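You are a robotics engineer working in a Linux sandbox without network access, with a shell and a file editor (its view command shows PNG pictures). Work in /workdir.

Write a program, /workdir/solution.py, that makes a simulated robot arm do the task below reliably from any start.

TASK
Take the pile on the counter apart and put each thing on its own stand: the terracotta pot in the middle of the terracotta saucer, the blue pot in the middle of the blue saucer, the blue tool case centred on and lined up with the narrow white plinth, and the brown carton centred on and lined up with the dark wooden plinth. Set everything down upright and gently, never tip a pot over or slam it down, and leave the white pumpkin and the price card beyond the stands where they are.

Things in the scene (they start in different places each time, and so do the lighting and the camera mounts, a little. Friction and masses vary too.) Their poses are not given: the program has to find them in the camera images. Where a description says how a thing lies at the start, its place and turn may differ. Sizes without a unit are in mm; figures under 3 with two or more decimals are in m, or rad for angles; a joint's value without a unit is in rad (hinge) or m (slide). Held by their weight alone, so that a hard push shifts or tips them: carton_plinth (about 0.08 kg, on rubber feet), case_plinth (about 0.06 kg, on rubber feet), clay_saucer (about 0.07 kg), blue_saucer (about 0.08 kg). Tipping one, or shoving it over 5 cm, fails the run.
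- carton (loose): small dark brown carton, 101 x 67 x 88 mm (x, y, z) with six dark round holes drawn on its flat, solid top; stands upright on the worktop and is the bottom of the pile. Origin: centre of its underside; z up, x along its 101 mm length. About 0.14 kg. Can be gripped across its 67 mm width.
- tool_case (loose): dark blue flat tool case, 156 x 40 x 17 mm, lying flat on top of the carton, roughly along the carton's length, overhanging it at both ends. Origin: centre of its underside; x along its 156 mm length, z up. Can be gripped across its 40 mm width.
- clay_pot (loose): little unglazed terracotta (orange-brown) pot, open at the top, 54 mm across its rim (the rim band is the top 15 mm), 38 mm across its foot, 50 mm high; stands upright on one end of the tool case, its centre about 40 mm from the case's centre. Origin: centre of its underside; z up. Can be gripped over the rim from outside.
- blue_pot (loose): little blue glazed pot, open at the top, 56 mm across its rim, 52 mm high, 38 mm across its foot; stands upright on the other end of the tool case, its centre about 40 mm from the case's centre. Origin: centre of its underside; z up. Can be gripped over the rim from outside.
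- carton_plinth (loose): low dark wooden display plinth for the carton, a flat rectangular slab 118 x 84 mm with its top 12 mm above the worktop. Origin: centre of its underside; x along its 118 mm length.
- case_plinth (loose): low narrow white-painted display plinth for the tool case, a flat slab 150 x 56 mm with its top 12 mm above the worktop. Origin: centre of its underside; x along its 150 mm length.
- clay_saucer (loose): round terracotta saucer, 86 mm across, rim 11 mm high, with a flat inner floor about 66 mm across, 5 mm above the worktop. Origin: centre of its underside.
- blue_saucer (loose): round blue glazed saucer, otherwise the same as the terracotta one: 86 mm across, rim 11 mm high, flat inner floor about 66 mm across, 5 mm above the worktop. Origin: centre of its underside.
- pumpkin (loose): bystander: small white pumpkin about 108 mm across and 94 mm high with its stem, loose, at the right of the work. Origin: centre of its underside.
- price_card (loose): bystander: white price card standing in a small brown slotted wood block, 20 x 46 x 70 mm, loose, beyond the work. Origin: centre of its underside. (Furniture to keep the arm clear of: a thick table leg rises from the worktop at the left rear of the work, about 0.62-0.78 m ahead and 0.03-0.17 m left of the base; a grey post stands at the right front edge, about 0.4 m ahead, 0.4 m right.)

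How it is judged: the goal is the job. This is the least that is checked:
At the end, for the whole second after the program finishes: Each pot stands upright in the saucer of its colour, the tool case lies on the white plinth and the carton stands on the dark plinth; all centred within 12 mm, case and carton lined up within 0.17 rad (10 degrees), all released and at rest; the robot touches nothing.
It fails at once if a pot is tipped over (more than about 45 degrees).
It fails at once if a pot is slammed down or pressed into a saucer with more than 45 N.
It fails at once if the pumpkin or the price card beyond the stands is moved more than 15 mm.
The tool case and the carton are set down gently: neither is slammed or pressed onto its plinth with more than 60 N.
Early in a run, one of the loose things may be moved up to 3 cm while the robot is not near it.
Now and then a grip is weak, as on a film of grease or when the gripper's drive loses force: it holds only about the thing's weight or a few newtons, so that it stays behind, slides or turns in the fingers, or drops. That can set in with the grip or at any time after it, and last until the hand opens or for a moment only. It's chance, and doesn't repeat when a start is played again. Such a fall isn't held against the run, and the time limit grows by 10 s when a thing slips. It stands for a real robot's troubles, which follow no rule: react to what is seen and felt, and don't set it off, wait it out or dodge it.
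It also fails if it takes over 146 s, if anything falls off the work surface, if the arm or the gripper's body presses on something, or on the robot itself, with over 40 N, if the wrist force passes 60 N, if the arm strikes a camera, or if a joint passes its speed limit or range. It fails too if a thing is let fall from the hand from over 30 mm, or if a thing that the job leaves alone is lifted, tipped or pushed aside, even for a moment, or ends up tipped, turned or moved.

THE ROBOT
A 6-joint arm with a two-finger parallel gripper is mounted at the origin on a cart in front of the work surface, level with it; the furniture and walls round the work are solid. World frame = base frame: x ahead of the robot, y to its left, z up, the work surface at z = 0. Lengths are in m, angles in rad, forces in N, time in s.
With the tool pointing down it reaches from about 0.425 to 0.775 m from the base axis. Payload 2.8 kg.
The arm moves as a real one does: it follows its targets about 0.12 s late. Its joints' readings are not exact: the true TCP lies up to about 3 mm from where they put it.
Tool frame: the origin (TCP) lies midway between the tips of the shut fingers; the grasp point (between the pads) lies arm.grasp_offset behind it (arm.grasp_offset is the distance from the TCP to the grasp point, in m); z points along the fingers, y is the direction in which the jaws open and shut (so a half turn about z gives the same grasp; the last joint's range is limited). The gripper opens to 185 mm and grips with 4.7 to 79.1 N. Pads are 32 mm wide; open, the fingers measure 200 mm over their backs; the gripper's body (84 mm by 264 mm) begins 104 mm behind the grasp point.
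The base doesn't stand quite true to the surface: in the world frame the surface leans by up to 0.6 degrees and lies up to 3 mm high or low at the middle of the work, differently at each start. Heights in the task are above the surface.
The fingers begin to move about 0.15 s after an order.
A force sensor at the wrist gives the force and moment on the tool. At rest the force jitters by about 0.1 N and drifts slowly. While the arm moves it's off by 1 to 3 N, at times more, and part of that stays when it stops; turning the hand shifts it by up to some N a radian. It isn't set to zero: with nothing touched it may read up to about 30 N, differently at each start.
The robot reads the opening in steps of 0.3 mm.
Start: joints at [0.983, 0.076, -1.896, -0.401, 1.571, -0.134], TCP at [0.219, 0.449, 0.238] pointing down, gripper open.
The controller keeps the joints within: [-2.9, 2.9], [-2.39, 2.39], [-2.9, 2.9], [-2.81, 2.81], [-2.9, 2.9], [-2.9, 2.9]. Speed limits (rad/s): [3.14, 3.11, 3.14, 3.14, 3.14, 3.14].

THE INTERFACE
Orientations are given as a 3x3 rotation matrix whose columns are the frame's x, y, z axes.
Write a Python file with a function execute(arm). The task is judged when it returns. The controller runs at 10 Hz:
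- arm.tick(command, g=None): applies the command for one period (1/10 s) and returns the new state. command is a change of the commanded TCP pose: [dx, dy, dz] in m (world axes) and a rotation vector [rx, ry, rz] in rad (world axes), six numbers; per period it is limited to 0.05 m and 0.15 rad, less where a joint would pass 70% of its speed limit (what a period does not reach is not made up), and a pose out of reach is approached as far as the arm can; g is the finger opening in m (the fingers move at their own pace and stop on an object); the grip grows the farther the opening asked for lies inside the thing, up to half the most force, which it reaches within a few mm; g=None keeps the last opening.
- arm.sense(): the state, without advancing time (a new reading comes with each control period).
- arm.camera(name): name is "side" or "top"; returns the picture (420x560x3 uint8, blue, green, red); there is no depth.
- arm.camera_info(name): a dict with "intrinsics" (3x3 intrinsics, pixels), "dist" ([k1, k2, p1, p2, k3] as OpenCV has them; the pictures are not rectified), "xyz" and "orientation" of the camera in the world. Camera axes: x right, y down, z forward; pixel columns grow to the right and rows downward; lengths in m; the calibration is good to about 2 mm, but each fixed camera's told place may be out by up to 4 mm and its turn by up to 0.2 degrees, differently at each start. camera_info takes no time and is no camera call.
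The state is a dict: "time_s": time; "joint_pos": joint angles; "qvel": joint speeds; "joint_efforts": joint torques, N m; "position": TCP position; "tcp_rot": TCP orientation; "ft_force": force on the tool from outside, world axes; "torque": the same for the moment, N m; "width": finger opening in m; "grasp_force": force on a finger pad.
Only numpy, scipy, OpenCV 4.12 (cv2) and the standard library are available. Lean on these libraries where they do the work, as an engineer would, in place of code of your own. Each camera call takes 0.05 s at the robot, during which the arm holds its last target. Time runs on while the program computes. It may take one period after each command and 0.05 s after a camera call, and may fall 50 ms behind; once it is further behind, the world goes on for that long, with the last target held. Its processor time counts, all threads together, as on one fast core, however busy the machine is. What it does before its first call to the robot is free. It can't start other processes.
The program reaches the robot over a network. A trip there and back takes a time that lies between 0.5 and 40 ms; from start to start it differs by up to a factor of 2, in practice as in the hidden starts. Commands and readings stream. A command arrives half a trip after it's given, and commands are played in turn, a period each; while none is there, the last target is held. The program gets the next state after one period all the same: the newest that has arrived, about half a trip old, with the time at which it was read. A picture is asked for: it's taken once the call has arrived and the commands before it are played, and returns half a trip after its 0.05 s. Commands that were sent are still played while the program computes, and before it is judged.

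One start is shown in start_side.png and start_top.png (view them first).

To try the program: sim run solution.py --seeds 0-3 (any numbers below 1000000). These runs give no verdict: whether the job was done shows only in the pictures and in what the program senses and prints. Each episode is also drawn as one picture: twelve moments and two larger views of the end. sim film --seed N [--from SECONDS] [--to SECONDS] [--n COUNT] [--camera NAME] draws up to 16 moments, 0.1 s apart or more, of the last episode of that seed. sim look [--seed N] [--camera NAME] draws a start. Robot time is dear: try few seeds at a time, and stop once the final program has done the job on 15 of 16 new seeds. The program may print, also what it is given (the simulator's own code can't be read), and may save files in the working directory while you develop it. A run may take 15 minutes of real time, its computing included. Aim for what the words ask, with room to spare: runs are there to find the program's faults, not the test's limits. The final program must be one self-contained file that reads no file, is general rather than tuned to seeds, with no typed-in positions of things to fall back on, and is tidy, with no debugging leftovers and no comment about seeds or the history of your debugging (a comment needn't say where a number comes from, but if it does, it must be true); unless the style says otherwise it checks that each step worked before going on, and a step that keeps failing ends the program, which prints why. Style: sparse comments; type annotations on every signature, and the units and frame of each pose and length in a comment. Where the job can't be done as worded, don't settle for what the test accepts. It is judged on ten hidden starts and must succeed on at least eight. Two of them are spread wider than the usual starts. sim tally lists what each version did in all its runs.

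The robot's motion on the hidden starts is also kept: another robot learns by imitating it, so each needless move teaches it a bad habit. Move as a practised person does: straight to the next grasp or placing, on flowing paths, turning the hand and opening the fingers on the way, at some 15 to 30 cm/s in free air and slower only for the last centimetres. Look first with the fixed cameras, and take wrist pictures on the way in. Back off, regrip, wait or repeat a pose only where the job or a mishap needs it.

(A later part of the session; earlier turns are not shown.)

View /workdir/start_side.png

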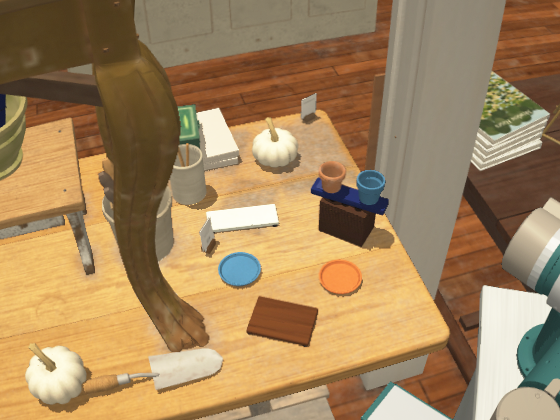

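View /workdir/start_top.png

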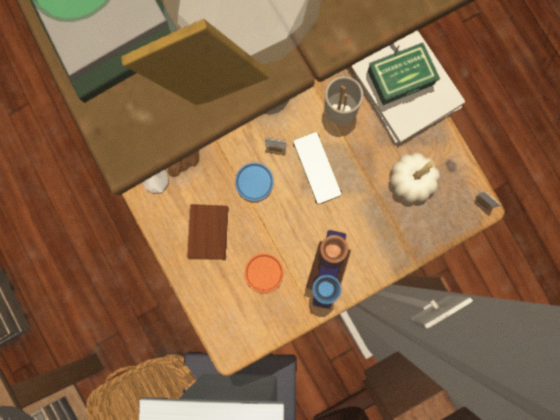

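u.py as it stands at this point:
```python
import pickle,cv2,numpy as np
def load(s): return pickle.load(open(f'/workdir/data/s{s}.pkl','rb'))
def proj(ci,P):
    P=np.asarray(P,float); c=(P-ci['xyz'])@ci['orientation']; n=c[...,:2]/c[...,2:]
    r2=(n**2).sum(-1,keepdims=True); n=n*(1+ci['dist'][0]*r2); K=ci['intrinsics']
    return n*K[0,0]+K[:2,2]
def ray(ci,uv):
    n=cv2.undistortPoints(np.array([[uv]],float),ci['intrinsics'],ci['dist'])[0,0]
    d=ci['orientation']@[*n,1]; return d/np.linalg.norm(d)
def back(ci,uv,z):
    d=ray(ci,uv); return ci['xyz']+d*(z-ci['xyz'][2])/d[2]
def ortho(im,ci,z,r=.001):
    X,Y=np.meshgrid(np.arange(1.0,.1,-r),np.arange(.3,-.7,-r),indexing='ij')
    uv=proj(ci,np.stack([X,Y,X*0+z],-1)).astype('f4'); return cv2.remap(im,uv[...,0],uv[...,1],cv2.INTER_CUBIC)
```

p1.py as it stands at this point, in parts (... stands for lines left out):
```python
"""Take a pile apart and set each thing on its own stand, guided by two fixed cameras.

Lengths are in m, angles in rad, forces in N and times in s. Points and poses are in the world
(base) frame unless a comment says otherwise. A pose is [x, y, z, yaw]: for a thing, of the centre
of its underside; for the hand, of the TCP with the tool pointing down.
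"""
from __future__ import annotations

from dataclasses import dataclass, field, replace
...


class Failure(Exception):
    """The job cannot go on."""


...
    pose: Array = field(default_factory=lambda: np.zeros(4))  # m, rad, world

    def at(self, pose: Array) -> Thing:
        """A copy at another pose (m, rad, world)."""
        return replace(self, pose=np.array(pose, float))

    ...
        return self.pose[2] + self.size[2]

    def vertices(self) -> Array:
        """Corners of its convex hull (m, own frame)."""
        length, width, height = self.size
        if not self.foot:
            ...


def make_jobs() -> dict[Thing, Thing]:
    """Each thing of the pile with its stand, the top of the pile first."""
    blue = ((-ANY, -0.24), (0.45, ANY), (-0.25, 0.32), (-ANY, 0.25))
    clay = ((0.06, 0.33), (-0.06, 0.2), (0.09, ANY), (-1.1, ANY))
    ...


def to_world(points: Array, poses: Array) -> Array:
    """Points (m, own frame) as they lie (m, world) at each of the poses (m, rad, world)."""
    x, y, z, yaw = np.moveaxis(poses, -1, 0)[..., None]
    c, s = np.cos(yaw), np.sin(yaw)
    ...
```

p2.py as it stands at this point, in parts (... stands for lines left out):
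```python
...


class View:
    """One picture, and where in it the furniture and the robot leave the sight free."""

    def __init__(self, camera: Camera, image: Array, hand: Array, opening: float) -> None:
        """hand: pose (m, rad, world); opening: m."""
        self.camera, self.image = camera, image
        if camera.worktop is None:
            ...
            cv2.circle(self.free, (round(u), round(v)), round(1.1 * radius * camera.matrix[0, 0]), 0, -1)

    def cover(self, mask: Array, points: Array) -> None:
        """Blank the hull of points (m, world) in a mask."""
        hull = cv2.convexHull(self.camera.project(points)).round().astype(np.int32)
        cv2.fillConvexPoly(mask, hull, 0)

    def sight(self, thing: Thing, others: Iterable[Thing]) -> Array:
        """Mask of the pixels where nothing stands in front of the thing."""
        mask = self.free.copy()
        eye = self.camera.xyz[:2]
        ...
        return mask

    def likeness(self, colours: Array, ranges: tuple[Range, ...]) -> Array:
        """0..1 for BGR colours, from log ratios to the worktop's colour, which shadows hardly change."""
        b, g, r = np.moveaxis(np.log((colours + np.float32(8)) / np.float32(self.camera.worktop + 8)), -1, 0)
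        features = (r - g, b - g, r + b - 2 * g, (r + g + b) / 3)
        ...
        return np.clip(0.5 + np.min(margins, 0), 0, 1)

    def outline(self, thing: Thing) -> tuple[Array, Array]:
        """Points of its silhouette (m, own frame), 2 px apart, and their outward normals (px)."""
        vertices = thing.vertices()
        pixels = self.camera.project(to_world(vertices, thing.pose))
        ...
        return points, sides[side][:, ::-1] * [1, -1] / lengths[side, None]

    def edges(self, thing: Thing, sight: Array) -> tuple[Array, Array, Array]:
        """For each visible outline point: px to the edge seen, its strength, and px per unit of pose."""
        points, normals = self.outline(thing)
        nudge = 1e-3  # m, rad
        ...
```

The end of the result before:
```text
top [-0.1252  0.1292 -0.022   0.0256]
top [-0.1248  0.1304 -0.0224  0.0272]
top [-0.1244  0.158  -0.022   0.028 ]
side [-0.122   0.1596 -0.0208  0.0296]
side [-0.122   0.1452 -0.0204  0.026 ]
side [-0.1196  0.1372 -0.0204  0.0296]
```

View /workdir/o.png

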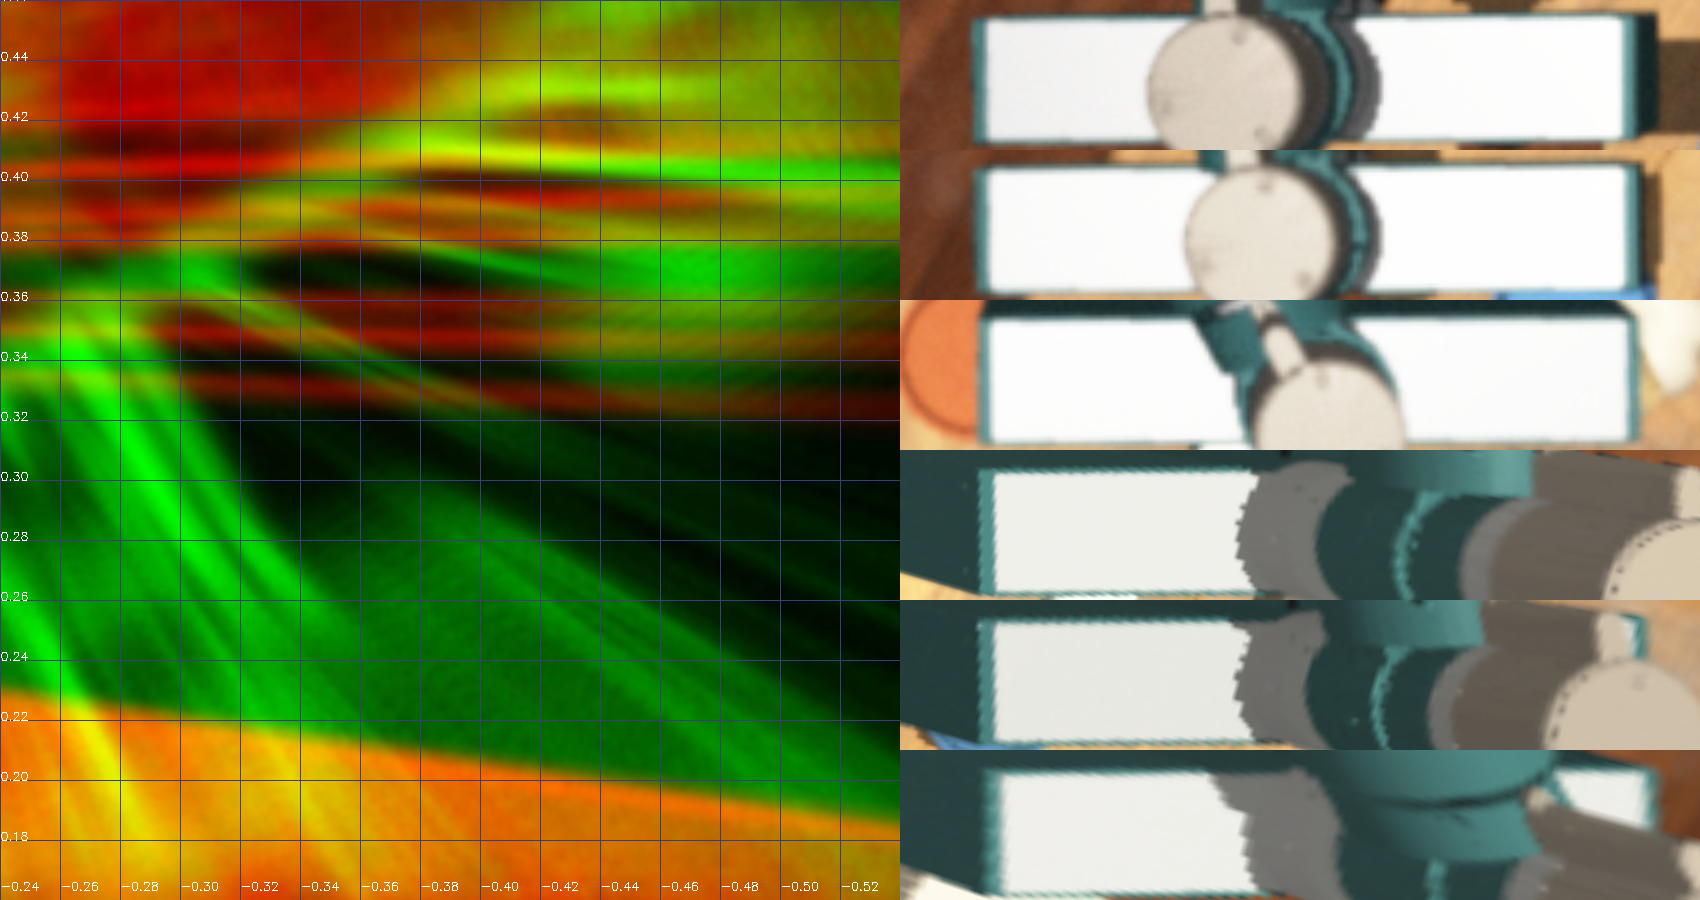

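```bash
cd /workdir; cat > p1.py <<'E'
"""Take a pile apart and set each thing on its own stand, guided by two fixed cameras.

Lengths are in m, angles in rad, forces in N and times in s. A pose is [x, y, z, yaw, tilt] in the
world frame: a turn by yaw about the vertical, then by tilt about the turned y axis. A thing's
origin is the centre of its underside. The hand frame has its origin at the TCP, y along the jaws'
travel and z toward the wrist, so the tool points straight down at tilt 0.
"""
from dataclasses import dataclass, field, replace
from typing import Any, Iterable, Optional

import cv2
import numpy as np
from scipy.interpolate import BSpline
from scipy.ndimage import distance_transform_edt, map_coordinates, uniform_filter1d
from scipy.spatial.distance import cdist
from scipy.spatial.transform import Rotation

cv2.setNumThreads(1)

Array = np.ndarray
Colour = tuple[tuple[float, float], ...]  # ranges of the four features of View.likeness
UP = np.array([0.0, 0.0, 1.0, 0.0, 0.0])  # change of a pose per m of world z


class Failure(Exception):
    """The job cannot go on."""


class Mishap(Exception):
    """A step went wrong and may be tried again."""


# ---------------------------------------------------------------- geometry

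def grid(*axes: Iterable[float]) -> Array:
    return np.stack(np.meshgrid(*axes, indexing="ij"), -1).reshape(-1, len(axes))


def wrap(angle: float, period: float = np.pi) -> float:
    return (angle + period / 2) % period - period / 2


def to_world(points: Array, poses: Array) -> Array:
    """Points (m, own frame) as they lie (m, world) at each of the poses (m, rad, world)."""
    x, y, z, yaw, tilt = np.moveaxis(poses, -1, 0)[..., None]
    ahead = np.cos(tilt) * points[..., 0] + np.sin(tilt) * points[..., 2]
    above = np.cos(tilt) * points[..., 2] - np.sin(tilt) * points[..., 0]
    c, s = np.cos(yaw), np.sin(yaw)
    return np.stack([x + c * ahead - s * points[..., 1], y + s * ahead + c * points[..., 1], z + above], -1)


def rotation(pose: Array) -> Rotation:
    """Orientation of a pose (m, rad, world)."""
    return Rotation.from_euler("ZY", pose[3:])


def relative(pose: Array, hand: Array) -> Array:
    """A pose (m, rad, world) with about the hand's yaw, in the frame of the hand (m, rad, world)."""
    return np.r_[rotation(hand).inv().apply(pose[:3] - hand[:3]), pose[3:] - hand[3:]]


def carried(hold: Array, hand: Array) -> Array:
    """Pose (m, rad, world) of a thing at hold (m, rad, hand frame) in the hand (m, rad, world)."""
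    return np.r_[rotation(hand).apply(hold[:3]), hold[3:]] + hand


@dataclass(eq=False)
class Thing:
    name: str
    size: tuple[float, float, float]  # m, along its own x, y, z
    colour: Colour = ()
    foot: float = 0.0  # m, diameter of the underside of a round thing; 0 for a box
    feet: float = 0.0  # m, own z: the gap under a slab on feet
    hollow: float = 0.0  # m, own z: how far below its top another thing rests on it
    depth: float = 0.0  # m, own z: how far below its top it is gripped
    pose: Array = field(default_factory=lambda: np.zeros(5))  # m, rad, world
    evidence: int = 0  # outline points on which the pose rests

    def at(self, pose: Iterable[float]) -> "Thing":
        """A copy at another pose (m, rad, world)."""
        return replace(self, pose=np.array(pose, float))

    def crosswise(self) -> "Thing":
        """The same upright box, described with its x and y swapped."""
        length, width, height = self.size
        return replace(self, size=(width, length, height), pose=self.pose + [0, 0, 0, np.pi / 2, 0])

    def vertices(self) -> Array:
        """Corners of its convex hull (m, own frame)."""
        length, width, height = self.size
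        if not self.foot:
            return grid([-length / 2, length / 2], [-width / 2, width / 2], [self.feet, height])
        angle = np.linspace(0, 2 * np.pi, 24, endpoint=False)
        rings = ((self.foot, 0.0), (width, 0.75 * height), (width, height))
        return np.vstack([np.c_[d / 2 * np.cos(angle), d / 2 * np.sin(angle), np.full(24, z)]
                          for d, z in rings])

    def corners(self) -> Array:
        """Corners of its convex hull (m, world)."""
        return to_world(self.vertices(), self.pose)

    def heights(self) -> tuple[float, float]:
        """Its lowest and highest z (m, world)."""
        z = self.corners()[:, 2]
        return z.min(), z.max()

    def heading(self) -> float:
        """Direction of its long side (rad, world)."""
        return self.pose[3] + np.pi / 2 * (self.size[0] < self.size[1])

    def distance(self, points: Array) -> Array:
        """Signed distance (m) of points (m, world) from its bounding box or cylinder."""
        x, y, z = np.moveaxis((points - self.pose[:3]) @ rotation(self.pose).as_matrix(), -1, 0)
        length, width, height = self.size
        sides = [np.sqrt(x * x + y * y) - width / 2] if self.foot else [abs(x) - length / 2, abs(y) - width / 2]
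        gaps = np.array(sides + [abs(z - height / 2) - height / 2])
        return np.sqrt((np.maximum(gaps, 0) ** 2).sum(0)) + np.minimum(gaps.max(0), 0)


# ---------------------------------------------------------------- things, furniture and robot

ANY = 9.0
BLUE = ((-ANY, -0.24), (0.45, ANY), (-0.25, 0.32), (-ANY, 0.25))
CLAY = ((0.06, 0.33), (-0.06, 0.2), (0.09, ANY), (-1.15, ANY))
ORANGE = ((0.18, ANY), (-ANY, -0.03), (-0.1, ANY), (-1.1, ANY))
NAVY = ((-ANY, 0.06), (0.4, ANY), (0.34, ANY), (-ANY, -0.3))
WHITE = ((-0.42, -0.11), (0.22, 0.55), (-0.1, 0.35), (-0.5, ANY))
BROWN = ((-0.08, 0.55), (0.02, 0.42), (0.09, ANY), (-ANY, -0.45))
WOOD = ((0.09, ANY), (-ANY, 0.03), (-0.05, ANY), (-ANY, -0.38))
PALE = ((-0.42, -0.08), (0.24, 0.55), (-ANY, ANY), (-1.0, ANY))


def make_jobs() -> dict[Thing, Thing]:
    """Each thing of the pile with its stand, the top of the pile first."""
    return {
        Thing("terracotta pot", (0.054, 0.054, 0.050), CLAY, foot=0.038, depth=0.009):
            Thing("terracotta saucer", (0.086, 0.086, 0.011), ORANGE, foot=0.074, hollow=0.006),
        Thing("blue pot", (0.056, 0.056, 0.052), BLUE, foot=0.038, depth=0.009):
            Thing("blue saucer", (0.086, 0.086, 0.011), BLUE, foot=0.074, hollow=0.006),
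        Thing("tool case", (0.156, 0.040, 0.017), NAVY, depth=0.008):
            Thing("white plinth", (0.150, 0.056, 0.012), WHITE, feet=0.004),
        Thing("carton", (0.101, 0.067, 0.088), BROWN, depth=0.020):
            Thing("dark plinth", (0.118, 0.084, 0.012), WOOD, feet=0.002),
    }


# Fixed furniture: sizes in m, poses in m and rad, world.
POST = Thing("post", (0.17, 0.19, 2.0)).at([0.331, -0.417, -0.5, 0.52, 0])
OVERHANG = Thing("table top", (0.62, 0.92, 0.02)).at([1.02, -0.25, 0.70, 0.5, 0])
REAR_CLUTTER = Thing("crocks and books", (0.30, 0.70, 0.16)).at([0.915, -0.40, 0.0, 0, 0])
# The table leg as spheres [x, y, z, radius], m, world.
LEG = np.array([[0.685, 0.075, 0.00, 0.040], [0.725, 0.070, 0.04, 0.035], [0.752, 0.055, 0.09, 0.032],
                [0.762, 0.045, 0.14, 0.032], [0.760, 0.040, 0.19, 0.034], [0.755, 0.040, 0.24, 0.036],
                [0.745, 0.040, 0.29, 0.038], [0.730, 0.042, 0.34, 0.042], [0.715, 0.045, 0.39, 0.048],
                [0.705, 0.045, 0.44, 0.052], [0.705, 0.042, 0.49, 0.052], [0.720, 0.035, 0.55, 0.045]])
WORK_CENTRE = np.array([0.54, -0.14])  # m, world: middle of the area searched
WORK_HALF = np.array([0.23, 0.34])  # m, its half extent in world x and y

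# The gripper, m, hand frame. The white plate on its body ties the cameras to the TCP.
PAD_HALF_WIDTH, BODY_BOTTOM, BODY_TOP = 0.016, 0.1155, 0.229
PLATE = Thing("gripper plate", (0.049, 0.254, BODY_TOP), WHITE, feet=BODY_TOP)


def hand_points(opening: float) -> Array:
    """Points on the fingers, body and camera bracket (m, hand frame) at an opening (m)."""
    back = opening / 2 + 0.008
    return np.vstack([
        grid([-PAD_HALF_WIDTH, PAD_HALF_WIDTH], [-back, back], [0.0, 0.03, 0.07]),
        grid([0.0], [-back, back], [0.01]),
        grid([-0.042, 0.042], np.linspace(-0.132, 0.132, 9), [BODY_BOTTOM]),
        grid([-0.042, 0.0, 0.042], [-0.132, 0.132], [BODY_BOTTOM, 0.17, BODY_TOP]),
        grid([-0.042, 0.042], [-0.09, -0.045, 0.045, 0.09], [BODY_TOP]),
        grid([-0.075], [-0.018, 0.018], [BODY_BOTTOM])])


def arm_spheres(hands: Array) -> tuple[Array, Array, Array]:
    """For hand poses (m, rad, world): the arm as centres (m, world) and radii (m), and its spare reach (m)."""
    shoulder, upper, fore, wrist, offset, tool = 0.2636, 0.3639, 0.2775, 0.2123, 0.0668, 0.2796  # m, links
    column = to_world(grid([0.0], [0.0], [0.24, tool, 0.325]), hands)
    centre = column[:, 1]
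    radius = np.maximum(np.hypot(centre[:, 0], centre[:, 1]), offset)
    heading = np.arctan2(centre[:, 1], centre[:, 0]) - np.arcsin(offset / radius)
    out = np.c_[np.cos(heading), np.sin(heading), np.zeros(len(hands))]
    left = np.cross(UP[:3], out)
    link = np.cross(left, centre - hands[:, :3])
    link /= np.linalg.norm(link, axis=1, keepdims=True)
    joint = centre - wrist * link - offset * left
    span = (joint * out).sum(1) + 1j * (joint[:, 2] - shoulder)
    bend = np.arccos(np.clip((upper ** 2 + abs(span) ** 2 - fore ** 2) / (2 * upper * abs(span)), -1, 1))
    rise = (np.angle(span) + bend)[:, None]
    elbow = upper * np.cos(rise) * out + (shoulder + upper * np.sin(rise)) * UP[:3]
    spheres = ([(column[:, i], 0.036) for i in range(3)]
               + [(centre - d * link, 0.038) for d in (0.05, 0.09, 0.13, 0.17)]
               + [(joint + d * left, 0.05) for d in (0.05, 0.01, -0.03)]
               + [(joint - 0.055 * left + d * out, 0.02) for d in (-0.04, 0.035)]
               + [(joint + f * (elbow - joint), 0.04) for f in (0.2, 0.4, 0.6, 0.8)]
               + [(elbow + d * left, 0.07) for d in (0.0, 0.06, 0.12)])
    centres, radii = zip(*spheres)
    return np.stack(centres, 1), np.array(radii), np.minimum(abs(span) - 0.2, upper + fore - 0.01 - abs(span))


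def furniture_gap(hands: Array, points: Array) -> Array:
    """Room (m) left to the arm and to points (m, hand frame) at each hand pose (m, rad, world)."""
    centres, radii, spare = arm_spheres(hands)
    centres = np.concatenate([centres, to_world(points, hands)], 1)
    leg = (cdist(centres.reshape(-1, 3), LEG[:, :3]) - LEG[:, 3]).min(1).reshape(centres.shape[:2])
    gaps = np.min([leg, POST.distance(centres), REAR_CLUTTER.distance(centres)], 0)
    return np.minimum((gaps - np.r_[radii, np.zeros(len(points))]).min(1), spare)


E
cat > p2.py <<'E'
# ---------------------------------------------------------------- vision

ALL_TURNS = np.arange(-12, 12) * np.pi / 24  # rad
SMALL_TURNS = np.linspace(-0.3, 0.3, 7)  # rad


class Camera:
    def __init__(self, info: dict[str, Any]) -> None:
        self.matrix = np.array(info["intrinsics"], float)
        self.dist = np.array(info["dist"], float)
        self.xyz = np.array(info["xyz"], float)  # m, world
        self.axes = np.array(info["orientation"], float)
        self.worktop: Optional[Array] = None

    def project(self, points: Array) -> Array:
        """Pixels of points (m, world); unlike cv2.projectPoints, it holds far outside the picture too."""
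        x, y, z = np.moveaxis((points - self.xyz) @ self.axes, -1, 0)
        x, y = x / z, y / z
        k1, k2, p1, p2, k3 = self.dist
        r2 = np.minimum(x * x + y * y, 0.6)
        gain = 1 + r2 * (k1 + r2 * (k2 + r2 * k3)) + 2 * (p1 * y + p2 * x)
        k = self.matrix
        return np.stack([(x * gain + p2 * r2) * k[0, 0] + k[0, 2],
                         (y * gain + p1 * r2) * k[1, 1] + k[1, 2]], -1).astype(np.float32)


def sample(image: Array, pixels: Array) -> Array:
    return cv2.remap(image, pixels.astype(np.float32), None, cv2.INTER_LINEAR)


class View:
    """One picture, and where in it the furniture and the robot leave the sight free."""

    def __init__(self, camera: Camera, image: Array, hand: Array, opening: float) -> None:
        """hand: pose (m, rad, world); opening: m."""
        self.camera, self.image = camera, image
        if camera.worktop is None:
            steps = np.linspace(-0.6, 0.6, 30)
            points = np.c_[WORK_CENTRE + WORK_HALF * grid(steps, steps), np.zeros(len(steps) ** 2)]
            camera.worktop = np.median(sample(image, camera.project(points)[None])[0], 0)
        self.free = np.ones(image.shape[:2], np.uint8)
        self.cover(self.free, to_world(grid([-0.5, 0.5], [-0.5, 0, 0.5], [0, 1]) * OVERHANG.size, OVERHANG.pose))
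        centres, radii, _ = arm_spheres(hand[None])
        centres, radii = np.vstack([centres[0], LEG[:, :3]]), np.r_[radii, LEG[:, 3]]
        radii = 1.1 * radii * camera.matrix[0, 0] / ((centres - camera.xyz) @ camera.axes[:, 2])
        for (u, v), radius in zip(camera.project(centres), radii):
            cv2.circle(self.free, (round(u), round(v)), round(radius), 0, -1)
        self.free_above_hand = self.free.copy()
        half = opening / 2
        for part in (grid([-0.029, 0.029], [-0.134, 0.134], [BODY_BOTTOM - 0.003, BODY_TOP]),  # m, hand frame
                     grid([-0.075, 0.0], [-0.02, 0.02], [BODY_BOTTOM, 0.17]),
                     grid([-0.018, 0.018], [half, half + 0.011], [-0.002, BODY_BOTTOM]),
                     grid([-0.018, 0.018], [-half, -half - 0.011], [-0.002, BODY_BOTTOM])):
            self.cover(self.free, to_world(part, hand))

    def cover(self, mask: Array, points: Array) -> None:
        """Blank the hull of points (m, world) in a mask."""
        hull = cv2.convexHull(self.camera.project(points)).round().astype(np.int32)
        cv2.fillConvexPoly(mask, hull, 0)

    def sight(self, thing: Thing, others: Iterable[Thing]) -> Array:
        """Mask of the pixels where nothing stands in front of the thing."""
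        mask = (self.free_above_hand if thing.name == PLATE.name else self.free).copy()
        eye = self.camera.xyz[:2]
        bottom, top = thing.heights()
        for other in others:
            if np.linalg.norm(other.pose[:2] - thing.pose[:2]) > 0.25 and thing.evidence:
                continue
            corners = other.corners()
            above, below = corners[:, 2].min() > top - 0.008, bottom > corners[:, 2].max() - 0.008
            nearer = np.linalg.norm(other.pose[:2] - eye) < np.linalg.norm(thing.pose[:2] - eye)
            if above or (nearer and not below):
                self.cover(mask, corners)
        return mask

    def likeness(self, colours: Array, ranges: Colour) -> Array:
        """0..1 for BGR colours, from log ratios to the worktop's colour, which shadows hardly change."""
        b, g, r = np.moveaxis(np.log((colours + np.float32(8)) / np.float32(self.camera.worktop + 8)), -1, 0)
        features = (r - g, b - g, r + b - 2 * g, (r + g + b) / 3)
        margins = [np.minimum(f - low, high - f) / soft
                   for f, (low, high), soft in zip(features, ranges, (0.1, 0.1, 0.1, 0.3))]
        return np.clip(0.5 + np.min(margins, 0), 0, 1)

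    def outline(self, thing: Thing) -> tuple[Array, Array]:
        """Points of its silhouette (m, own frame), 2 px apart, and their outward normals (px)."""
        vertices = thing.vertices()
        pixels = self.camera.project(to_world(vertices, thing.pose))
        ring = cv2.convexHull(pixels, returnPoints=False)[:, 0]
        ring = np.r_[ring, ring[0]]
        sides = np.diff(pixels[ring], axis=0)
        lengths = np.linalg.norm(sides, axis=1)
        along = np.r_[0, np.cumsum(lengths)]
        marks = np.arange(0.5, along[-1], 2.0)
        points = np.stack([np.interp(marks, along, column) for column in vertices[ring].T], -1)
        side = np.searchsorted(along, marks) - 1
        return points, sides[side][:, ::-1] * [1, -1] / lengths[side, None]

    def edges(self, thing: Thing, sight: Array) -> tuple[Array, Array, Array]:
        """For each visible outline point: px to the edge seen, its strength, and px per unit of pose."""
        points, normals = self.outline(thing)
        nudge = 1e-3  # m, rad
        pixels = self.camera.project(to_world(points, thing.pose + nudge * np.eye(6, 5, -1)))
        slopes = ((pixels[1:] - pixels[0]) * normals).sum(-1).T / nudge
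        steps = np.arange(-6.0, 7.0)
        lines = pixels[0][:, None] + steps[:, None] * normals[:, None]
        colours = sample(self.image, lines).astype(np.float32)
        like = self.likeness(colours, thing.colour)
        free = sample(sight, lines)
        fall = np.maximum(like[:, :-4] + like[:, 1:-3] - like[:, 3:-1] - like[:, 4:], 0) / 2
        fall *= free[:, :-4] * free[:, 4:]
        response = fall * np.linalg.norm(colours[:, 3:-1] - colours[:, 1:-3], axis=2)
        steps = steps[2:-2]
        peak = (response * np.exp(-steps ** 2 / 30)).argmax(1)
        response *= abs(steps - steps[peak, None]) <= 1
        offsets = response @ steps / (response.sum(1) + 1e-6)
        visible = free[:, 4:9].all(1)
        return offsets[visible], fall[np.arange(len(peak)), peak][visible], slopes[visible]


@dataclass
class Fit:
    thing: Thing
    matched: int  # outline points that lie on an edge of the right colour
    visible: int

    @property
    def good(self) -> bool:
        return self.matched >= max(22, 0.5 * self.visible)

    @property
    def merit(self) -> float:
        return self.matched - 0.4 * self.visible


def fit(start: Thing, views: list[View], others: list[Thing], rounds: int = 4, held: bool = False) -> Fit:
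    """Pull a thing's outline onto the edges in the views; a held one can only move between the pads."""
    thing = start.at(start.pose)
    sights = [view.sight(thing, others) for view in views]
    # How freely it may move along and across its heading and upward (m), and in yaw and tilt (rad).
    play = np.array([0.004, 1e-3, 0.008, 1e-5, 0.2] if held
                    else [0.01, 0.01, 0.002, 1e-5 if thing.foot and not thing.pose[4] else 0.2, 1e-5])
    axes = np.eye(5)
    axes[:3, :3] = Rotation.from_euler("z", thing.pose[3]).as_matrix()
    prior = axes / play ** 2 @ axes.T
    for left in range(rounds, -1, -1):
        found = [view.edges(thing, sight) for view, sight in zip(views, sights)]
        offsets, strength, slopes = (np.concatenate(part) for part in zip(*found))
        if left:
            weighted = slopes.T * (strength / (1 + (offsets / (0.6 + 0.5 * left)) ** 2))
            thing.pose += np.linalg.solve(weighted @ slopes + prior,
                                          weighted @ offsets + prior @ (start.pose - thing.pose))
    if not held:
        thing.pose[4] = start.pose[4]
    return Fit(thing, int(np.sum((strength > 0.25) & (abs(offsets) < 1.5))), len(offsets))


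def search(thing: Thing, views: list[View], others: list[Thing], half: Array | float, turns: Array) -> Thing:
    """The thing where it shows best within half (m, world x and y) of its pose, yawed by one of turns (rad)."""
    cell, border = 0.004, 3  # m, cells
    if thing.foot and not thing.pose[4]:
        turns = np.zeros(1)
    poses = thing.pose + np.outer(turns, [0, 0, 0, 1, 0])
    corners = to_world(thing.vertices(), poses)
    top = corners[..., 2].max()
    scores = 0.0
    for view in views:
        # Picture and silhouettes are both cast onto the plane of the thing's top.
        eye = view.camera.xyz
        cast = eye[:2] + (corners[..., :2] - eye[:2]) * (top - eye[2]) / (corners[..., 2:] - eye[2])
        cast = (cast - thing.pose[:2]) / cell
        pad = int(abs(cast).max()) + border + 1
        dx, dy = (cell * np.arange(-n, n + 1) for n in (np.ones(2) * half / cell).astype(int) + pad)
        points = grid(thing.pose[0] + dx, thing.pose[1] + dy, [top]).reshape(len(dx), len(dy), 3)
        pixels = view.camera.project(points)
        like = view.likeness(sample(view.image, pixels), thing.colour)
        evidence = (like - 0.3) * sample(view.sight(thing, others), pixels)
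        maps = []
        for shape in cast:
            inside = np.zeros((2 * pad + 1, 2 * pad + 1), np.float32)
            cv2.fillConvexPoly(inside, cv2.convexHull(np.int32(16 * (shape[:, ::-1] + pad))), 1.0, shift=4)
            template = 1.6 * inside - 0.6 * cv2.dilate(inside, None, iterations=border)
            maps.append(cv2.matchTemplate(evidence, template, cv2.TM_CCORR))
        scores = scores + np.array(maps)
    k, i, j = np.unravel_index(np.argmax(scores), np.shape(scores))
    return thing.at(poses[k] + [dx[i + pad], dy[j + pad], 0, 0, 0])


class Bystanders:
    """The pumpkin, the card and whatever else is pale or out of sight, as a map of where they stand."""

    CELL, HEIGHT = 0.004, 0.095  # m, world

    def __init__(self, top: View, known: list[Thing]) -> None:
        self.origin = WORK_CENTRE - WORK_HALF - 0.1  # m, world
        xs, ys = (np.arange(low, 2 * mid - low, self.CELL) for low, mid in zip(self.origin, WORK_CENTRE))
        pixels = top.camera.project(grid(xs, ys, [self.HEIGHT / 2]).reshape(len(xs), len(ys), 3))
        unknown = np.ones_like(top.free)
        for thing in known:
            top.cover(unknown, thing.corners())
        unknown = sample(cv2.erode(unknown, None, iterations=3), pixels)
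        pale = np.uint8(top.likeness(sample(top.image, pixels), PALE) > 0.5) * unknown
        pale = cv2.morphologyEx(pale, cv2.MORPH_OPEN, np.ones((2, 2), np.uint8))
        self.gaps = self.CELL * distance_transform_edt((pale == 0) & (sample(top.free, pixels) > 0))

    def distance(self, points: Array) -> Array:
        """Distance (m) of points (m, world) from the nearest of them."""
        cells = np.moveaxis((points[..., :2] - self.origin) / self.CELL, -1, 0)
        return np.maximum(map_coordinates(self.gaps, cells, order=0, mode="nearest"), points[..., 2] - self.HEIGHT)


class Scene:
    """Where everything is, as far as the cameras have seen."""

    def __init__(self, views: list[View]) -> None:
        self.jobs = make_jobs()
        pile, stands = list(self.jobs), list(self.jobs.values())
        self.things = stands + pile[::-1]
        *pots, case, carton = pile
        case.pose = search(case.at([*WORK_CENTRE, carton.size[2], 0, 0]), views, [], WORK_HALF, ALL_TURNS).pose
        for pot in pots:
            pot.pose = search(pot.at(case.pose + case.size[2] * UP), views, [], 0.06, ALL_TURNS).pose
        case.pose = search(case, views, pots, 0.03, SMALL_TURNS).pose
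        carton.pose = search(carton.at(case.pose - carton.size[2] * UP), views, pile[:3], 0.025, SMALL_TURNS).pose
        found = list(pile)
        for stand in stands[::-1]:
            stand.pose = search(stand.at([*WORK_CENTRE, 0, 0, 0]), views, found, WORK_HALF, ALL_TURNS).pose
            found.append(stand.at(stand.pose + 0.004 * UP))
        self.align(views, stands)
        for thing in self.things:
            seen = fit(thing, views, self.others(thing))
            if not seen.good:
                raise Mishap(f"the {thing.name} is not to be seen")
            self.adopt(thing, seen)
        self.bystanders = Bystanders(views[0], self.things)

    def others(self, thing: Thing) -> list[Thing]:
        return [other for other in self.things if other.name != thing.name]

    def align(self, views: list[View], stands: list[Thing]) -> None:
        """Shift the two cameras so that they agree on where the stands are."""
        pairs = [[fit(stand, [view], self.others(stand)) for view in views] for stand in stands]
        splits = [a.thing.pose[:2] - b.thing.pose[:2] for a, b in pairs if a.good and b.good]
        if splits:
            views[0].camera.xyz[:2] -= np.median(splits, 0) / 2
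            views[1].camera.xyz[:2] += np.median(splits, 0) / 2

    @staticmethod
    def adopt(thing: Thing, seen: Fit) -> None:
        """Take over place and yaw; the height is known better from what it stands on."""
        thing.pose[[0, 1, 3]] = seen.thing.pose[[0, 1, 3]]
        thing.evidence = seen.matched

    def load(self, thing: Thing) -> list[Thing]:
        """The things of the pile that rest on this one, directly or not."""
        top = thing.heights()[1] - thing.hollow
        return [other for other in self.jobs if other is not thing and other.heights()[0] > top - 0.003
                and thing.distance(np.r_[other.corners()[:, :2].mean(0), top]) < 0.01]

    def track(self, views: list[View], held: Optional[Thing] = None) -> list[Thing]:
        """Follow what has been moved a little; returns the things that are plainly not where they were."""
        missing = []
        for thing in self.things:
            if thing is held:
                continue
            others = self.others(thing)
            still = fit(thing, views, others, rounds=0)
            seen = fit(thing, views, others, rounds=3)
            if seen.matched < 0.75 * seen.visible:
                far = fit(search(thing, views, others, 0.045, SMALL_TURNS), views, others)
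                seen = far if far.merit > seen.merit + 6 else seen
            shift = seen.thing.pose[:2] - thing.pose[:2]
            if not seen.good:
                if still.visible > 50 and still.matched < 0.3 * still.visible:
                    missing.append(thing)
            elif np.linalg.norm(shift) > 0.005 and seen.merit > still.merit + 8:
                for rider in self.load(thing):
                    rider.pose[:2] += shift * (rider is not held)
                self.adopt(thing, seen)
            elif seen.matched > 0.8 * thing.evidence and seen.merit >= still.merit:
                self.adopt(thing, seen)
        return missing

    def level(self, thing: Thing) -> float:
        """Height (m, world) of the highest support under the thing's middle."""
        middle = thing.corners()[:, :2].mean(0)
        tops = [(other, other.heights()[1]) for other in self.others(thing) if other not in self.load(thing)]
        return max([0.0] + [top - other.hollow for other, top in tops if other.distance(np.r_[middle, top]) < 0.002])

    def refind(self, thing: Thing, views: list[View]) -> bool:
        """Search everywhere for a thing that was lost, upright or fallen over."""
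        length, width, height = thing.size
        level = thing.at([*WORK_CENTRE, 0, 0, 0])
        level.evidence = 0
        shapes = [(level, 0.0, ALL_TURNS)]
        if thing.foot:
            taper = np.arctan2((width - thing.foot) / 2, 0.75 * height)
            shapes.append((level, np.pi / 2 - taper, 2 * ALL_TURNS))
        else:
            shapes += [(shape, np.pi / 2, ALL_TURNS) for shape in (level, level.crosswise()) if shape.size[0] < 0.12]
        others = self.others(thing)
        floors = {0.0} | {other.heights()[1] for other in others if other in self.jobs and not other.foot}
        fits = []
        for shape, tilt, turns in shapes:
            for floor in floors:
                guess = shape.at([*WORK_CENTRE, 0, 0, tilt])
                guess.pose[2] += floor - guess.heights()[0]
                guess = search(guess, views, others, WORK_HALF + 0.06, turns)
                guess.pose[2] += self.level(guess) - guess.heights()[0]
                guess = search(guess, views, others, 0.02, SMALL_TURNS)
                fits.append(fit(guess, views, others))
                fits[-1].thing.pose[2] = guess.pose[2]
        best = max(fits, key=lambda seen: seen.merit)
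        if best.good:
            thing.size, thing.pose, thing.evidence = best.thing.size, best.thing.pose, best.matched
        return best.good

    def seat(self, thing: Thing) -> Array:
        """Where the thing's origin belongs (m, world)."""
        stand = self.jobs[thing]
        return stand.pose[:3] + (stand.size[2] - stand.hollow) * UP[:3]

    def error(self, thing: Thing) -> tuple[float, float]:
        """How far the thing is from its seat (m) and turned from its stand (rad)."""
        turn = 0.0 if thing.foot else abs(wrap(thing.heading() - self.jobs[thing].heading()))
        return float(np.linalg.norm(thing.pose[:3] - self.seat(thing))), max(turn, abs(thing.pose[4]))

    def pending(self) -> list[Thing]:
        return [thing for thing in self.jobs if np.any(np.array(self.error(thing)) > [0.008, 0.1])]


E
cat > p3.py <<'E'
# ---------------------------------------------------------------- planning

SPEED, ACCELERATION = 0.28, 0.8  # m/s, m/s^2, of the TCP in the world
LEVER = np.array([1.0, 1.0, 1.0, 0.25, 0.35])  # m of path per m or rad of pose
PLAY = 0.024  # m, opening beyond a thing's width
HOVER = 0.02  # m, world z: height above the seat from which a thing is let down slowly


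@dataclass
class Plan:
    cost: float
    shape: Thing  # the thing, described with its y along the jaws
    pick: Array  # hand pose, m, rad, world
    place_yaw: float  # rad, world


def crowding(gaps: Array, margin: float) -> Array:
    """Cost of gaps (m) that are narrower than a margin (m)."""
    return (np.maximum(margin - gaps, 0) / margin) ** 2


def loose_gap(hands: Array, points: Array, obstacles: list[Thing], bystanders: Bystanders) -> Array:
    """Room (m) between points (m, hand frame) and the loose things at each hand pose (m, rad, world)."""
    points = to_world(points, hands)
    gaps = bystanders.distance(points).min(-1)
    for obstacle in obstacles:
        low = points[..., 2] < obstacle.heights()[1] + 0.03
        near = np.ones(low.shape)
        near[low] = obstacle.distance(points[low])
        gaps = np.minimum(gaps, near.min(-1))
    return gaps


def grasp_pose(shape: Thing, tilt: float) -> Array:
    """Hand pose (m, rad, world) that grips a thing at a tilt (rad), the pads clear of what it rests on."""
    point = to_world(np.array([0, 0, shape.size[2] - shape.depth]), shape.pose)[0]
    room = point[2] - shape.heights()[0] - 0.004 - PAD_HALF_WIDTH * abs(np.sin(tilt))
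    bite = min(0.014, room / np.cos(tilt))
    return carried(-bite * UP, np.r_[point, shape.pose[3], tilt])


def place_pose(hold: Array, seat: Array, yaws: Array | float) -> Array:
    """Hand poses (m, rad, world) that stand a thing at hold (m, rad, hand frame) upright on seat (m, world)."""
    hands = grid(*seat[:, None], np.atleast_1d(yaws), [-hold[4]])
    hands[:, :3] = to_world(-hold[:3], hands)[:, 0]
    return hands


def plan_transfer(scene: Scene, thing: Thing, hand: Array) -> Plan:
    """The grasp and placing with room to spare that turn and lean the hand (m, rad, world) the least."""
    any_yaw = np.linspace(-1.8, 1.8, 19)
    flipped = thing.at(thing.pose * [1, 1, 1, 1, -1] + [0, 0, 0, np.pi, 0])
    upright = not thing.pose[4]
    if upright and thing.foot:
        shapes = [thing.at(thing.pose)]
    else:
        shapes = [thing.at(thing.pose), flipped] + [thing.crosswise(), flipped.crosswise()] * upright
    stand = scene.jobs[thing]
    obstacles = [other for other in scene.others(thing) if other is not stand]
    beside = [other for other in obstacles if thing not in scene.load(other)]

    def awkwardness(hands: Array, points: Array, near: list[Thing]) -> Array:
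        """Cost of hand poses (m, rad, world) for points (m, hand frame)."""
        fixed = furniture_gap(np.vstack([hands, hands + 0.06 * UP]), points).reshape(2, -1).min(0)
        loose = loose_gap(hands, points, near, scene.bystanders)
        worktop = to_world(points[points[:, 2] >= BODY_BOTTOM], hands)[..., 2].min(1)
        return 4 * crowding(fixed, 0.025) + 4 * crowding(np.minimum(loose, worktop), 0.018)

    options = []
    for shape in shapes:
        shape.pose[3] = wrap(shape.pose[3], 2 * np.pi)
        for tilt in 0.15 * np.arange(-6, 7):
            lean = max(abs(tilt), abs(tilt - shape.pose[4]))
            if lean < (0.65 if upright else 1.0):
                options.append((1.5 * lean + 1.0 * (shape.size[1] > shape.size[0]), shape, tilt))
    best = Plan(np.inf, thing, hand, 0.0)
    for cost, shape, tilt in sorted(options, key=lambda option: option[0]):
        picks = any_yaw if upright and thing.foot else shape.pose[3:4]
        aligned = wrap(stand.heading() - shape.heading() + shape.pose[3]) + np.pi * np.arange(-1, 2)
        places = any_yaw if thing.foot else aligned[abs(aligned) < 2.1]
        if cost >= best.cost or abs(picks).min() > 2.1:
            continue
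        points = hand_points(shape.size[1] + PLAY)
        hold = relative(shape.pose, grasp_pose(shape, tilt))
        hands = grid(*shape.pose[:3, None], picks, [tilt])
        hands[:, :3] = to_world(-hold[:3], hands)[:, 0]
        picking = awkwardness(hands, points, beside) + 0.08 * abs(picks - hand[3]) + 0.12 * picks ** 2
        placing = awkwardness(place_pose(hold, scene.seat(thing), places), points, obstacles) + 0.12 * places ** 2
        costs = cost + picking[:, None] + placing + 0.15 * abs(picks[:, None] - places)
        i, j = np.unravel_index(costs.argmin(), costs.shape)
        if costs[i, j] < best.cost:
            best = Plan(costs[i, j], shape.at([*shape.pose[:3], picks[i], shape.pose[4]]), hands[i], places[j])
    return best


def plan_path(scene: Scene, start: Array, goal: Array, points: Array, obstacles: list[Thing],
              leave: float, arrive: float) -> Array:
    """A short rounded path of hand poses (m, rad, world) with room for points (m, hand frame).

    It rises straight for at least leave and sinks straight for at least arrive (m, world z).
    """
    knots = np.r_[0, 0, np.linspace(0, 1, 6), 1, 1]
    line = goal[:2] - start[:2]
    aside = np.r_[-line[1], line[0], 0, 0, 0] / (np.linalg.norm(line) + 1e-6)

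    def curves(choices: Array, marks: Array) -> Array:
        """Paths for rows of choices: further rise over start and over goal, and sideways bow (m, world)."""
        first, last = start + (leave + choices[:, :1]) * UP, goal + (arrive + choices[:, 1:2]) * UP
        middle = (first + last) / 2 + choices[:, 2:] * aside
        polygon = np.broadcast_arrays(start, start + leave * UP, first, middle, last, goal + arrive * UP, goal)
        return BSpline(knots, np.array(polygon), 2)(marks).swapaxes(0, 1)

    def lengths(paths: Array) -> Array:
        """Length (m) of each path of poses (m, rad, world)."""
        return np.linalg.norm(np.diff(paths[..., :3], axis=1), axis=2).sum(1)

    marks = np.r_[0, np.linspace(0.24, 0.76, 18), 1]

    def best_rises(bow: float) -> Array:
        """The cheapest row of choices with this bow (m, world)."""
        rises = [0.008, 0.035, 0.07, 0.11, 0.16]
        choices = grid(rises, rises, [bow])
        paths = curves(choices, marks)
        costs, cheapest = lengths(paths), np.inf
        for i in np.argsort(costs):
            if costs[i] < cheapest:
                gaps = loose_gap(paths[i, 1:-1], points, obstacles, scene.bystanders)
                costs[i] += 0.15 * crowding(gaps, 0.03).sum() + crowding(gaps, 0.008).sum()
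                cheapest = min(cheapest, costs[i])
        return choices[costs.argmin()]

    choice = best_rises(0.0)
    choices = grid(choice[:1], choice[1:2], [0.0, -0.04, 0.04, -0.09, 0.09, -0.16, 0.16])
    paths = curves(choices, marks)
    gaps = furniture_gap(paths.reshape(-1, 5), points).reshape(len(paths), -1)
    bow = choices[np.argmin(lengths(paths) + 0.3 * crowding(gaps, 0.025).sum(1)), 2]
    return curves((best_rises(bow) if bow else choice)[None], np.linspace(0, 1, 150))[0]


def pace(path: Array, first: float = SPEED, last: float = SPEED) -> Array:
    """Poses (m, rad, world) along a path, one per period; first and last (m/s) cap the speed near its ends."""
    along = np.r_[0, np.cumsum(np.linalg.norm(np.diff(path, axis=0) * LEVER, axis=1) + 1e-9)]
    marks = np.linspace(0, along[-1], 200)
    done = (marks[1:] + marks[:-1]) / 2
    limits = [np.sqrt(2 * ACCELERATION * np.minimum(d, cap ** 2 / (2 * ACCELERATION) + np.maximum(d - 0.012, 0)))
              for d, cap in ((done, first), (along[-1] - done, last))]
    times = np.r_[0, np.cumsum(np.diff(marks) / np.minimum(np.minimum(*limits), SPEED))]
    moments = np.linspace(0, times[-1], int(np.ceil(times[-1] / 0.1)) + 1)
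    reached = np.interp(moments, times, marks)[1:]
    return np.stack([np.interp(reached, along, column) for column in path.T], -1)


# ---------------------------------------------------------------- acting

SQUEEZE = 0.008  # m, opening asked for inside a thing's width
FIRM = 8.0  # N on a pad
KNOCK = 12.0  # N at the wrist


class Robot:
    """The arm and its cameras; its poses are corrected to agree with what the cameras see."""

    def __init__(self, arm: Any) -> None:
        self.arm = arm
        self.cameras = {name: Camera(arm.camera_info(name)) for name in ("top", "side")}
        self.state = arm.sense()
        self.bias = np.zeros(5)  # m, rad, world: seen pose of the hand less the reported one
        self.target = self.pose  # m, rad, world

    @property
    def pose(self) -> Array:
        """The hand's pose (m, rad, world)."""
        yaw, tilt, _ = Rotation.from_matrix(self.state["tcp_rot"] * np.array([1, -1, -1])).as_euler("ZYX")
        return np.r_[self.state["position"], yaw, tilt] + self.bias

    @property
    def force(self) -> Array:
        """N, world axes."""
        return np.array(self.state["ft_force"])

    def step(self, pose: Optional[Array] = None, opening: Optional[float] = None) -> None:
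        """One period toward a pose (m, rad, world) and an opening (m)."""
        pose = self.target if pose is None else pose
        turn = (rotation(pose) * rotation(self.target).inv()).as_rotvec()
        self.state = self.arm.tick(np.r_[pose[:3] - self.target[:3], turn], opening)
        self.target = pose.copy()

    def follow(self, poses: Array, opening: Optional[float] = None, holding: bool = False) -> None:
        """Run through poses (m, rad, world) with an opening (m), stopping at a knock or a lost grip."""
        calm, trail = self.force, [self.target] * 3
        for pose in poses:
            self.step(pose, opening)
            trail.append(pose)
            if holding:
                self.check_grip()
            lag = np.linalg.norm(self.pose[:3] - np.array(trail[-3:])[:, :3], axis=1).min()
            if np.linalg.norm(self.force - calm) > KNOCK or lag > 0.03:
                self.step(trail[-4])
                raise Mishap("the hand met something on its way")

    def shift(self, goal: Array, last: float = SPEED, holding: bool = False) -> None:
        """Go straight to a pose (m, rad, world), arriving at no more than last (m/s)."""
        self.follow(pace(np.array([self.target, goal]), last=last), holding=holding)

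    def check_grip(self) -> None:
        if self.state["grasp_force"] < 0.05:
            raise Mishap("it slipped out of the fingers")

    def finish_fingers(self) -> None:
        """Wait until the fingers have stopped."""
        for _ in range(15):
            width = self.state["width"]
            self.step()
            if abs(self.state["width"] - width) < 0.0008:
                break
        if np.linalg.norm((self.pose - self.target) * LEVER) > 0.005:
            self.target = self.pose

    def look(self) -> list[View]:
        images = [self.arm.camera(name) for name in self.cameras]
        self.state = self.arm.sense()
        return [View(camera, image, self.pose, self.state["width"])
                for camera, image in zip(self.cameras.values(), images)]

    def calibrate(self, views: list[View]) -> bool:
        """Correct the hand's pose by where its white plate shows."""
        plate = PLATE.at(self.pose)
        seen = fit(fit(plate, views, []).thing, views, [])
        change = (seen.thing.pose - plate.pose) * [1, 1, 1, 0, 0]
        if not seen.good or np.linalg.norm(change) > 0.015:
            return False
        change[2] = np.clip(change[2], -0.005, 0.005)
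        self.bias += change
        self.target = self.target + change
        return True


class Job:
    ATTEMPTS = 5

    def __init__(self, arm: Any) -> None:
        self.robot = Robot(arm)
        self.calibrated = False
        self.scene = self.survey()

    def survey(self) -> Scene:
        for _ in range(self.ATTEMPTS):
            try:
                return Scene(self.robot.look())
            except Mishap as mishap:
                reason = str(mishap)
        raise Failure(reason)

    def run(self) -> None:
        tries = dict.fromkeys(self.scene.jobs, 0)
        while pending := self.scene.pending():
            ready = [thing for thing in pending if not self.scene.load(thing)]
            ready = [thing for thing in ready if set(self.scene.load(self.scene.jobs[thing])) <= {thing}]
            if not ready:
                raise Failure("the things that are left block each other's stands")
            plans = {thing: plan_transfer(self.scene, thing, self.robot.target) for thing in ready}
            thing = min(ready, key=lambda candidate: plans[candidate].cost)
            if plans[thing].cost > 12:
                raise Failure(f"the arm has no room to move the {thing.name}")
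            tries[thing] += 1
            if tries[thing] > self.ATTEMPTS:
                raise Failure(f"the {thing.name} is not on its stand after {self.ATTEMPTS} tries")
            try:
                hold = self.pick(thing, plans[thing])
                self.place(thing, hold, plans[thing].place_yaw)
                if not self.scene.pending():
                    self.inspect()
            except Mishap as mishap:
                print(f"{thing.name}: {mishap}")
                self.recover(thing)

    def pick(self, thing: Thing, plan: Plan) -> Array:
        """Grip the thing; returns its pose in the hand frame (m, rad)."""
        robot, scene = self.robot, self.scene
        thing.size, thing.pose = plan.shape.size, plan.shape.pose
        width = thing.size[1]
        opening = width + PLAY
        # The first approach ends above the pile, to see that it is still there and where the hand really is.
        above = 0.0 if self.calibrated else thing.depth + 0.05
        path = plan_path(scene, robot.target, plan.pick + above * UP, hand_points(opening), scene.things,
                         self.leeway(), max(thing.depth + 0.02 - above, 0.0))
        poses = pace(path, last=0.08 if self.calibrated else SPEED)
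        clear = int(np.argmax(poses[:, 2] >= robot.target[2] + self.leeway()))
        robot.follow(poses[:clear])
        robot.follow(poses[clear:], opening)
        if above:
            robot.step()
            robot.step()
            views = robot.look()
            self.calibrated = robot.calibrate(views)
            if thing in scene.track(views):
                raise Mishap("it is no longer where it was")
            goal = grasp_pose(thing, plan.pick[4])
            bend = np.array([robot.target, goal + 0.9 * above * UP, goal + 0.6 * above * UP, goal])
            robot.follow(pace(BSpline([0, 0, 0, 1, 2, 2, 2], bend, 2)(np.linspace(0, 2, 40)), last=0.08))
        robot.step(opening=width - SQUEEZE)
        robot.step()
        scene.track(robot.look(), thing)
        robot.finish_fingers()
        if abs(robot.state["width"] - width) > 0.006 or robot.state["grasp_force"] < FIRM:
            raise Mishap("the fingers have no firm grip on it")
        return relative(thing.pose, robot.pose) * [1, 0, 1, 0, 1]

    def leeway(self) -> float:
        """How far the hand must rise (m, world z) for its fingers to be clear of the things beside them."""
        tip = self.robot.target[:3]
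        tops = [thing.heights()[1] for thing in self.scene.things if thing.distance(tip) < 0.02]
        return max(max(tops, default=0.0) + 0.01 - tip[2], 0.0)

    def place(self, thing: Thing, hold: Array, yaw: float) -> None:
        """Stand a thing at hold (m, rad, hand frame) on its seat, with the hand at yaw (rad, world)."""
        robot, scene = self.robot, self.scene
        stand = scene.jobs[thing]
        heading = stand.heading()
        load = to_world(grid(np.linspace(-0.5, 0.5, 5), [-0.5, 0, 0.5], [0]) * thing.size, hold)
        if thing.foot:
            load = to_world(thing.vertices()[::3], hold)
        points = np.vstack([hand_points(thing.size[1]), load])
        goal = place_pose(hold, scene.seat(thing), yaw)[0]
        path = plan_path(scene, robot.target, goal + HOVER * UP, points, scene.others(thing), 0.018, 0.004)
        robot.follow(pace(path, first=0.08, last=0.1), holding=True)

        robot.step()
        views = robot.look()
        thing.pose = carried(hold, robot.pose)
        scene.track(views, thing)
        expected, seen = (fit(thing, views, scene.others(thing), rounds, held=True) for rounds in (0, 6))
        slip = (seen.thing.pose - thing.pose) / [0.005, 0.005, 0.008, 1, 0.12]
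        if seen.good and seen.merit > expected.merit + 10 and abs(slip).max() > 1:
            print(f"{thing.name}: it has shifted in the fingers")
            hold = relative(seen.thing.pose, robot.pose) * [1, 0, 1, 0, 1]
        yaw += 0.0 if thing.foot else wrap(stand.heading() - heading)
        goal = place_pose(hold, scene.seat(thing), yaw)[0]
        if np.linalg.norm(np.delete((goal - robot.target) * LEVER, 2)) > 0.005:
            robot.shift(goal + HOVER * UP, holding=True)
        self.let_down(goal)
        thing.pose, thing.evidence = np.r_[scene.seat(thing), yaw, 0.0], 60
        self.release(thing)

    def let_down(self, goal: Array) -> None:
        """Sink toward a hand pose (m, rad, world), slower and slower, until the wrist feels the support."""
        robot = self.robot
        calm = robot.force[2]
        while robot.force[2] - calm < 2.5:
            height = robot.target[2] - goal[2]
            if height < -0.012:
                raise Mishap("it found no support")
            pose = robot.target + 0.5 * (goal - robot.target)
            pose[2] = robot.target[2] - np.clip(0.35 * height, 0.0013, 0.004)
            robot.step(pose)
            robot.check_grip()
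        robot.step(robot.target + 0.0015 * UP)

    def release(self, thing: Thing) -> None:
        robot = self.robot
        opening = min(thing.size[1] + PLAY, 0.185)
        robot.step(opening=opening)
        robot.step()
        self.scene.track(robot.look(), thing)
        for _ in range(10):
            robot.step()
            if robot.state["width"] > opening - PLAY / 3:
                return
        raise Failure("the gripper does not open")

    def withdraw(self, goal: Array) -> None:
        """Take the empty hand to a pose (m, rad, world)."""
        robot = self.robot
        path = plan_path(self.scene, robot.target, goal, hand_points(robot.state["width"]), self.scene.things,
                         self.leeway(), 0.0)
        robot.follow(pace(path))
        robot.step()

    def inspect(self) -> None:
        self.robot.shift(self.robot.target + (self.leeway() + 0.06) * UP)
        self.robot.step()
        missing = self.scene.track(self.robot.look())
        if missing:
            self.find(missing)

    def find(self, lost: list[Thing]) -> None:
        self.withdraw(np.array([0.38, 0.27, 0.2, 0.5, 0.0]))
        views = self.robot.look()
        for thing in lost:
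            if not self.scene.refind(thing, views):
                raise Failure(f"the {thing.name} is nowhere to be seen")

    def recover(self, thing: Thing) -> None:
        for _ in range(5):
            self.robot.step()
        self.robot.look()
        raise Failure("mishap")


def execute(arm: Any) -> None:
    try:
        job = Job(arm)
        job.run()
    except Failure as failure:
        print(f"Stopped: {failure}")
        return
    for thing in job.scene.jobs:
        distance, turn = job.scene.error(thing)
        print(f"{thing.name}: on its stand, {1000 * distance:.1f} mm and {turn:.2f} rad off")
E
cat p1.py p2.py p3.py > solution.py; cat > tp.py <<'E'
from solution import *
from u import load
import time
np.set_printoptions(precision=2,suppress=True,linewidth=200)
maps=[]
for s in range(24):
    d=load(s); t=time.process_time(); hand=np.array([.219,.449,.238,1.117,0])
    V=[View(Camera(d[n][1]),d[n][0],hand,.185) for n in('top','side')]
    try: sc=Scene(V)
    except Mishap as m: print(s,m); continue
    t1=time.process_time(); sc.track(V); print(s,'scene %.2f track %.3f'%(t1-t,time.process_time()-t1),[a.evidence for a in sc.things])
    maps.append((np.clip(sc.bystanders.gaps[::-1,::-1],0,.03)*8000).astype('u1'))
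    while p:=sc.pending():
        t=time.process_time()
        P={a:plan_transfer(sc,a,hand) for a in p if not sc.load(a)}; a=min(P,key=lambda a:P[a].cost); pl=P[a]; t1=time.process_time()
        a.size,a.pose=pl.shape.size,pl.shape.pose; pts=hand_points(a.size[1]+PLAY)
        A=plan_path(sc,hand,pl.pick,pts,sc.things,.03,.03); t2=time.process_time()
        hold=relative(a.pose,pl.pick); g=place_pose(hold,sc.seat(a),pl.place_yaw)[0]; p2=np.vstack([pts,to_world(a.vertices(),hold)])
        B=plan_path(sc,pl.pick,g+.02*UP,p2,sc.others(a),.018,.004)
        print('   %-15s c%.2f yaw %.2f>%.2f tilt %.2f w%d | furn %d %d loose %d %d zmax %.2f %.2f | t %.3f %.3f'%(a.name,pl.cost,pl.pick[3],g[3],g[4],a.size[1]*1000,1000*furniture_gap(A,pts).min(),1000*furniture_gap(np.vstack([B,g]),pts).min(),1000*loose_gap(A[35:-35],pts,sc.things,sc.bystanders).min(),1000*loose_gap(B[35:],p2,sc.others(a),sc.bystanders).min(),A[:,2].max(),B[:,2].max(),t1-t,t2-t1))
        a.pose=np.r_[sc.seat(a),g[3],0]; hand=g
cv2.imwrite('o.png',np.vstack([np.hstack(maps[i:i+6]) for i in range(0,len(maps)-5,6)]))
E
OMP_NUM_THREADS=1 python3 tp.py
```

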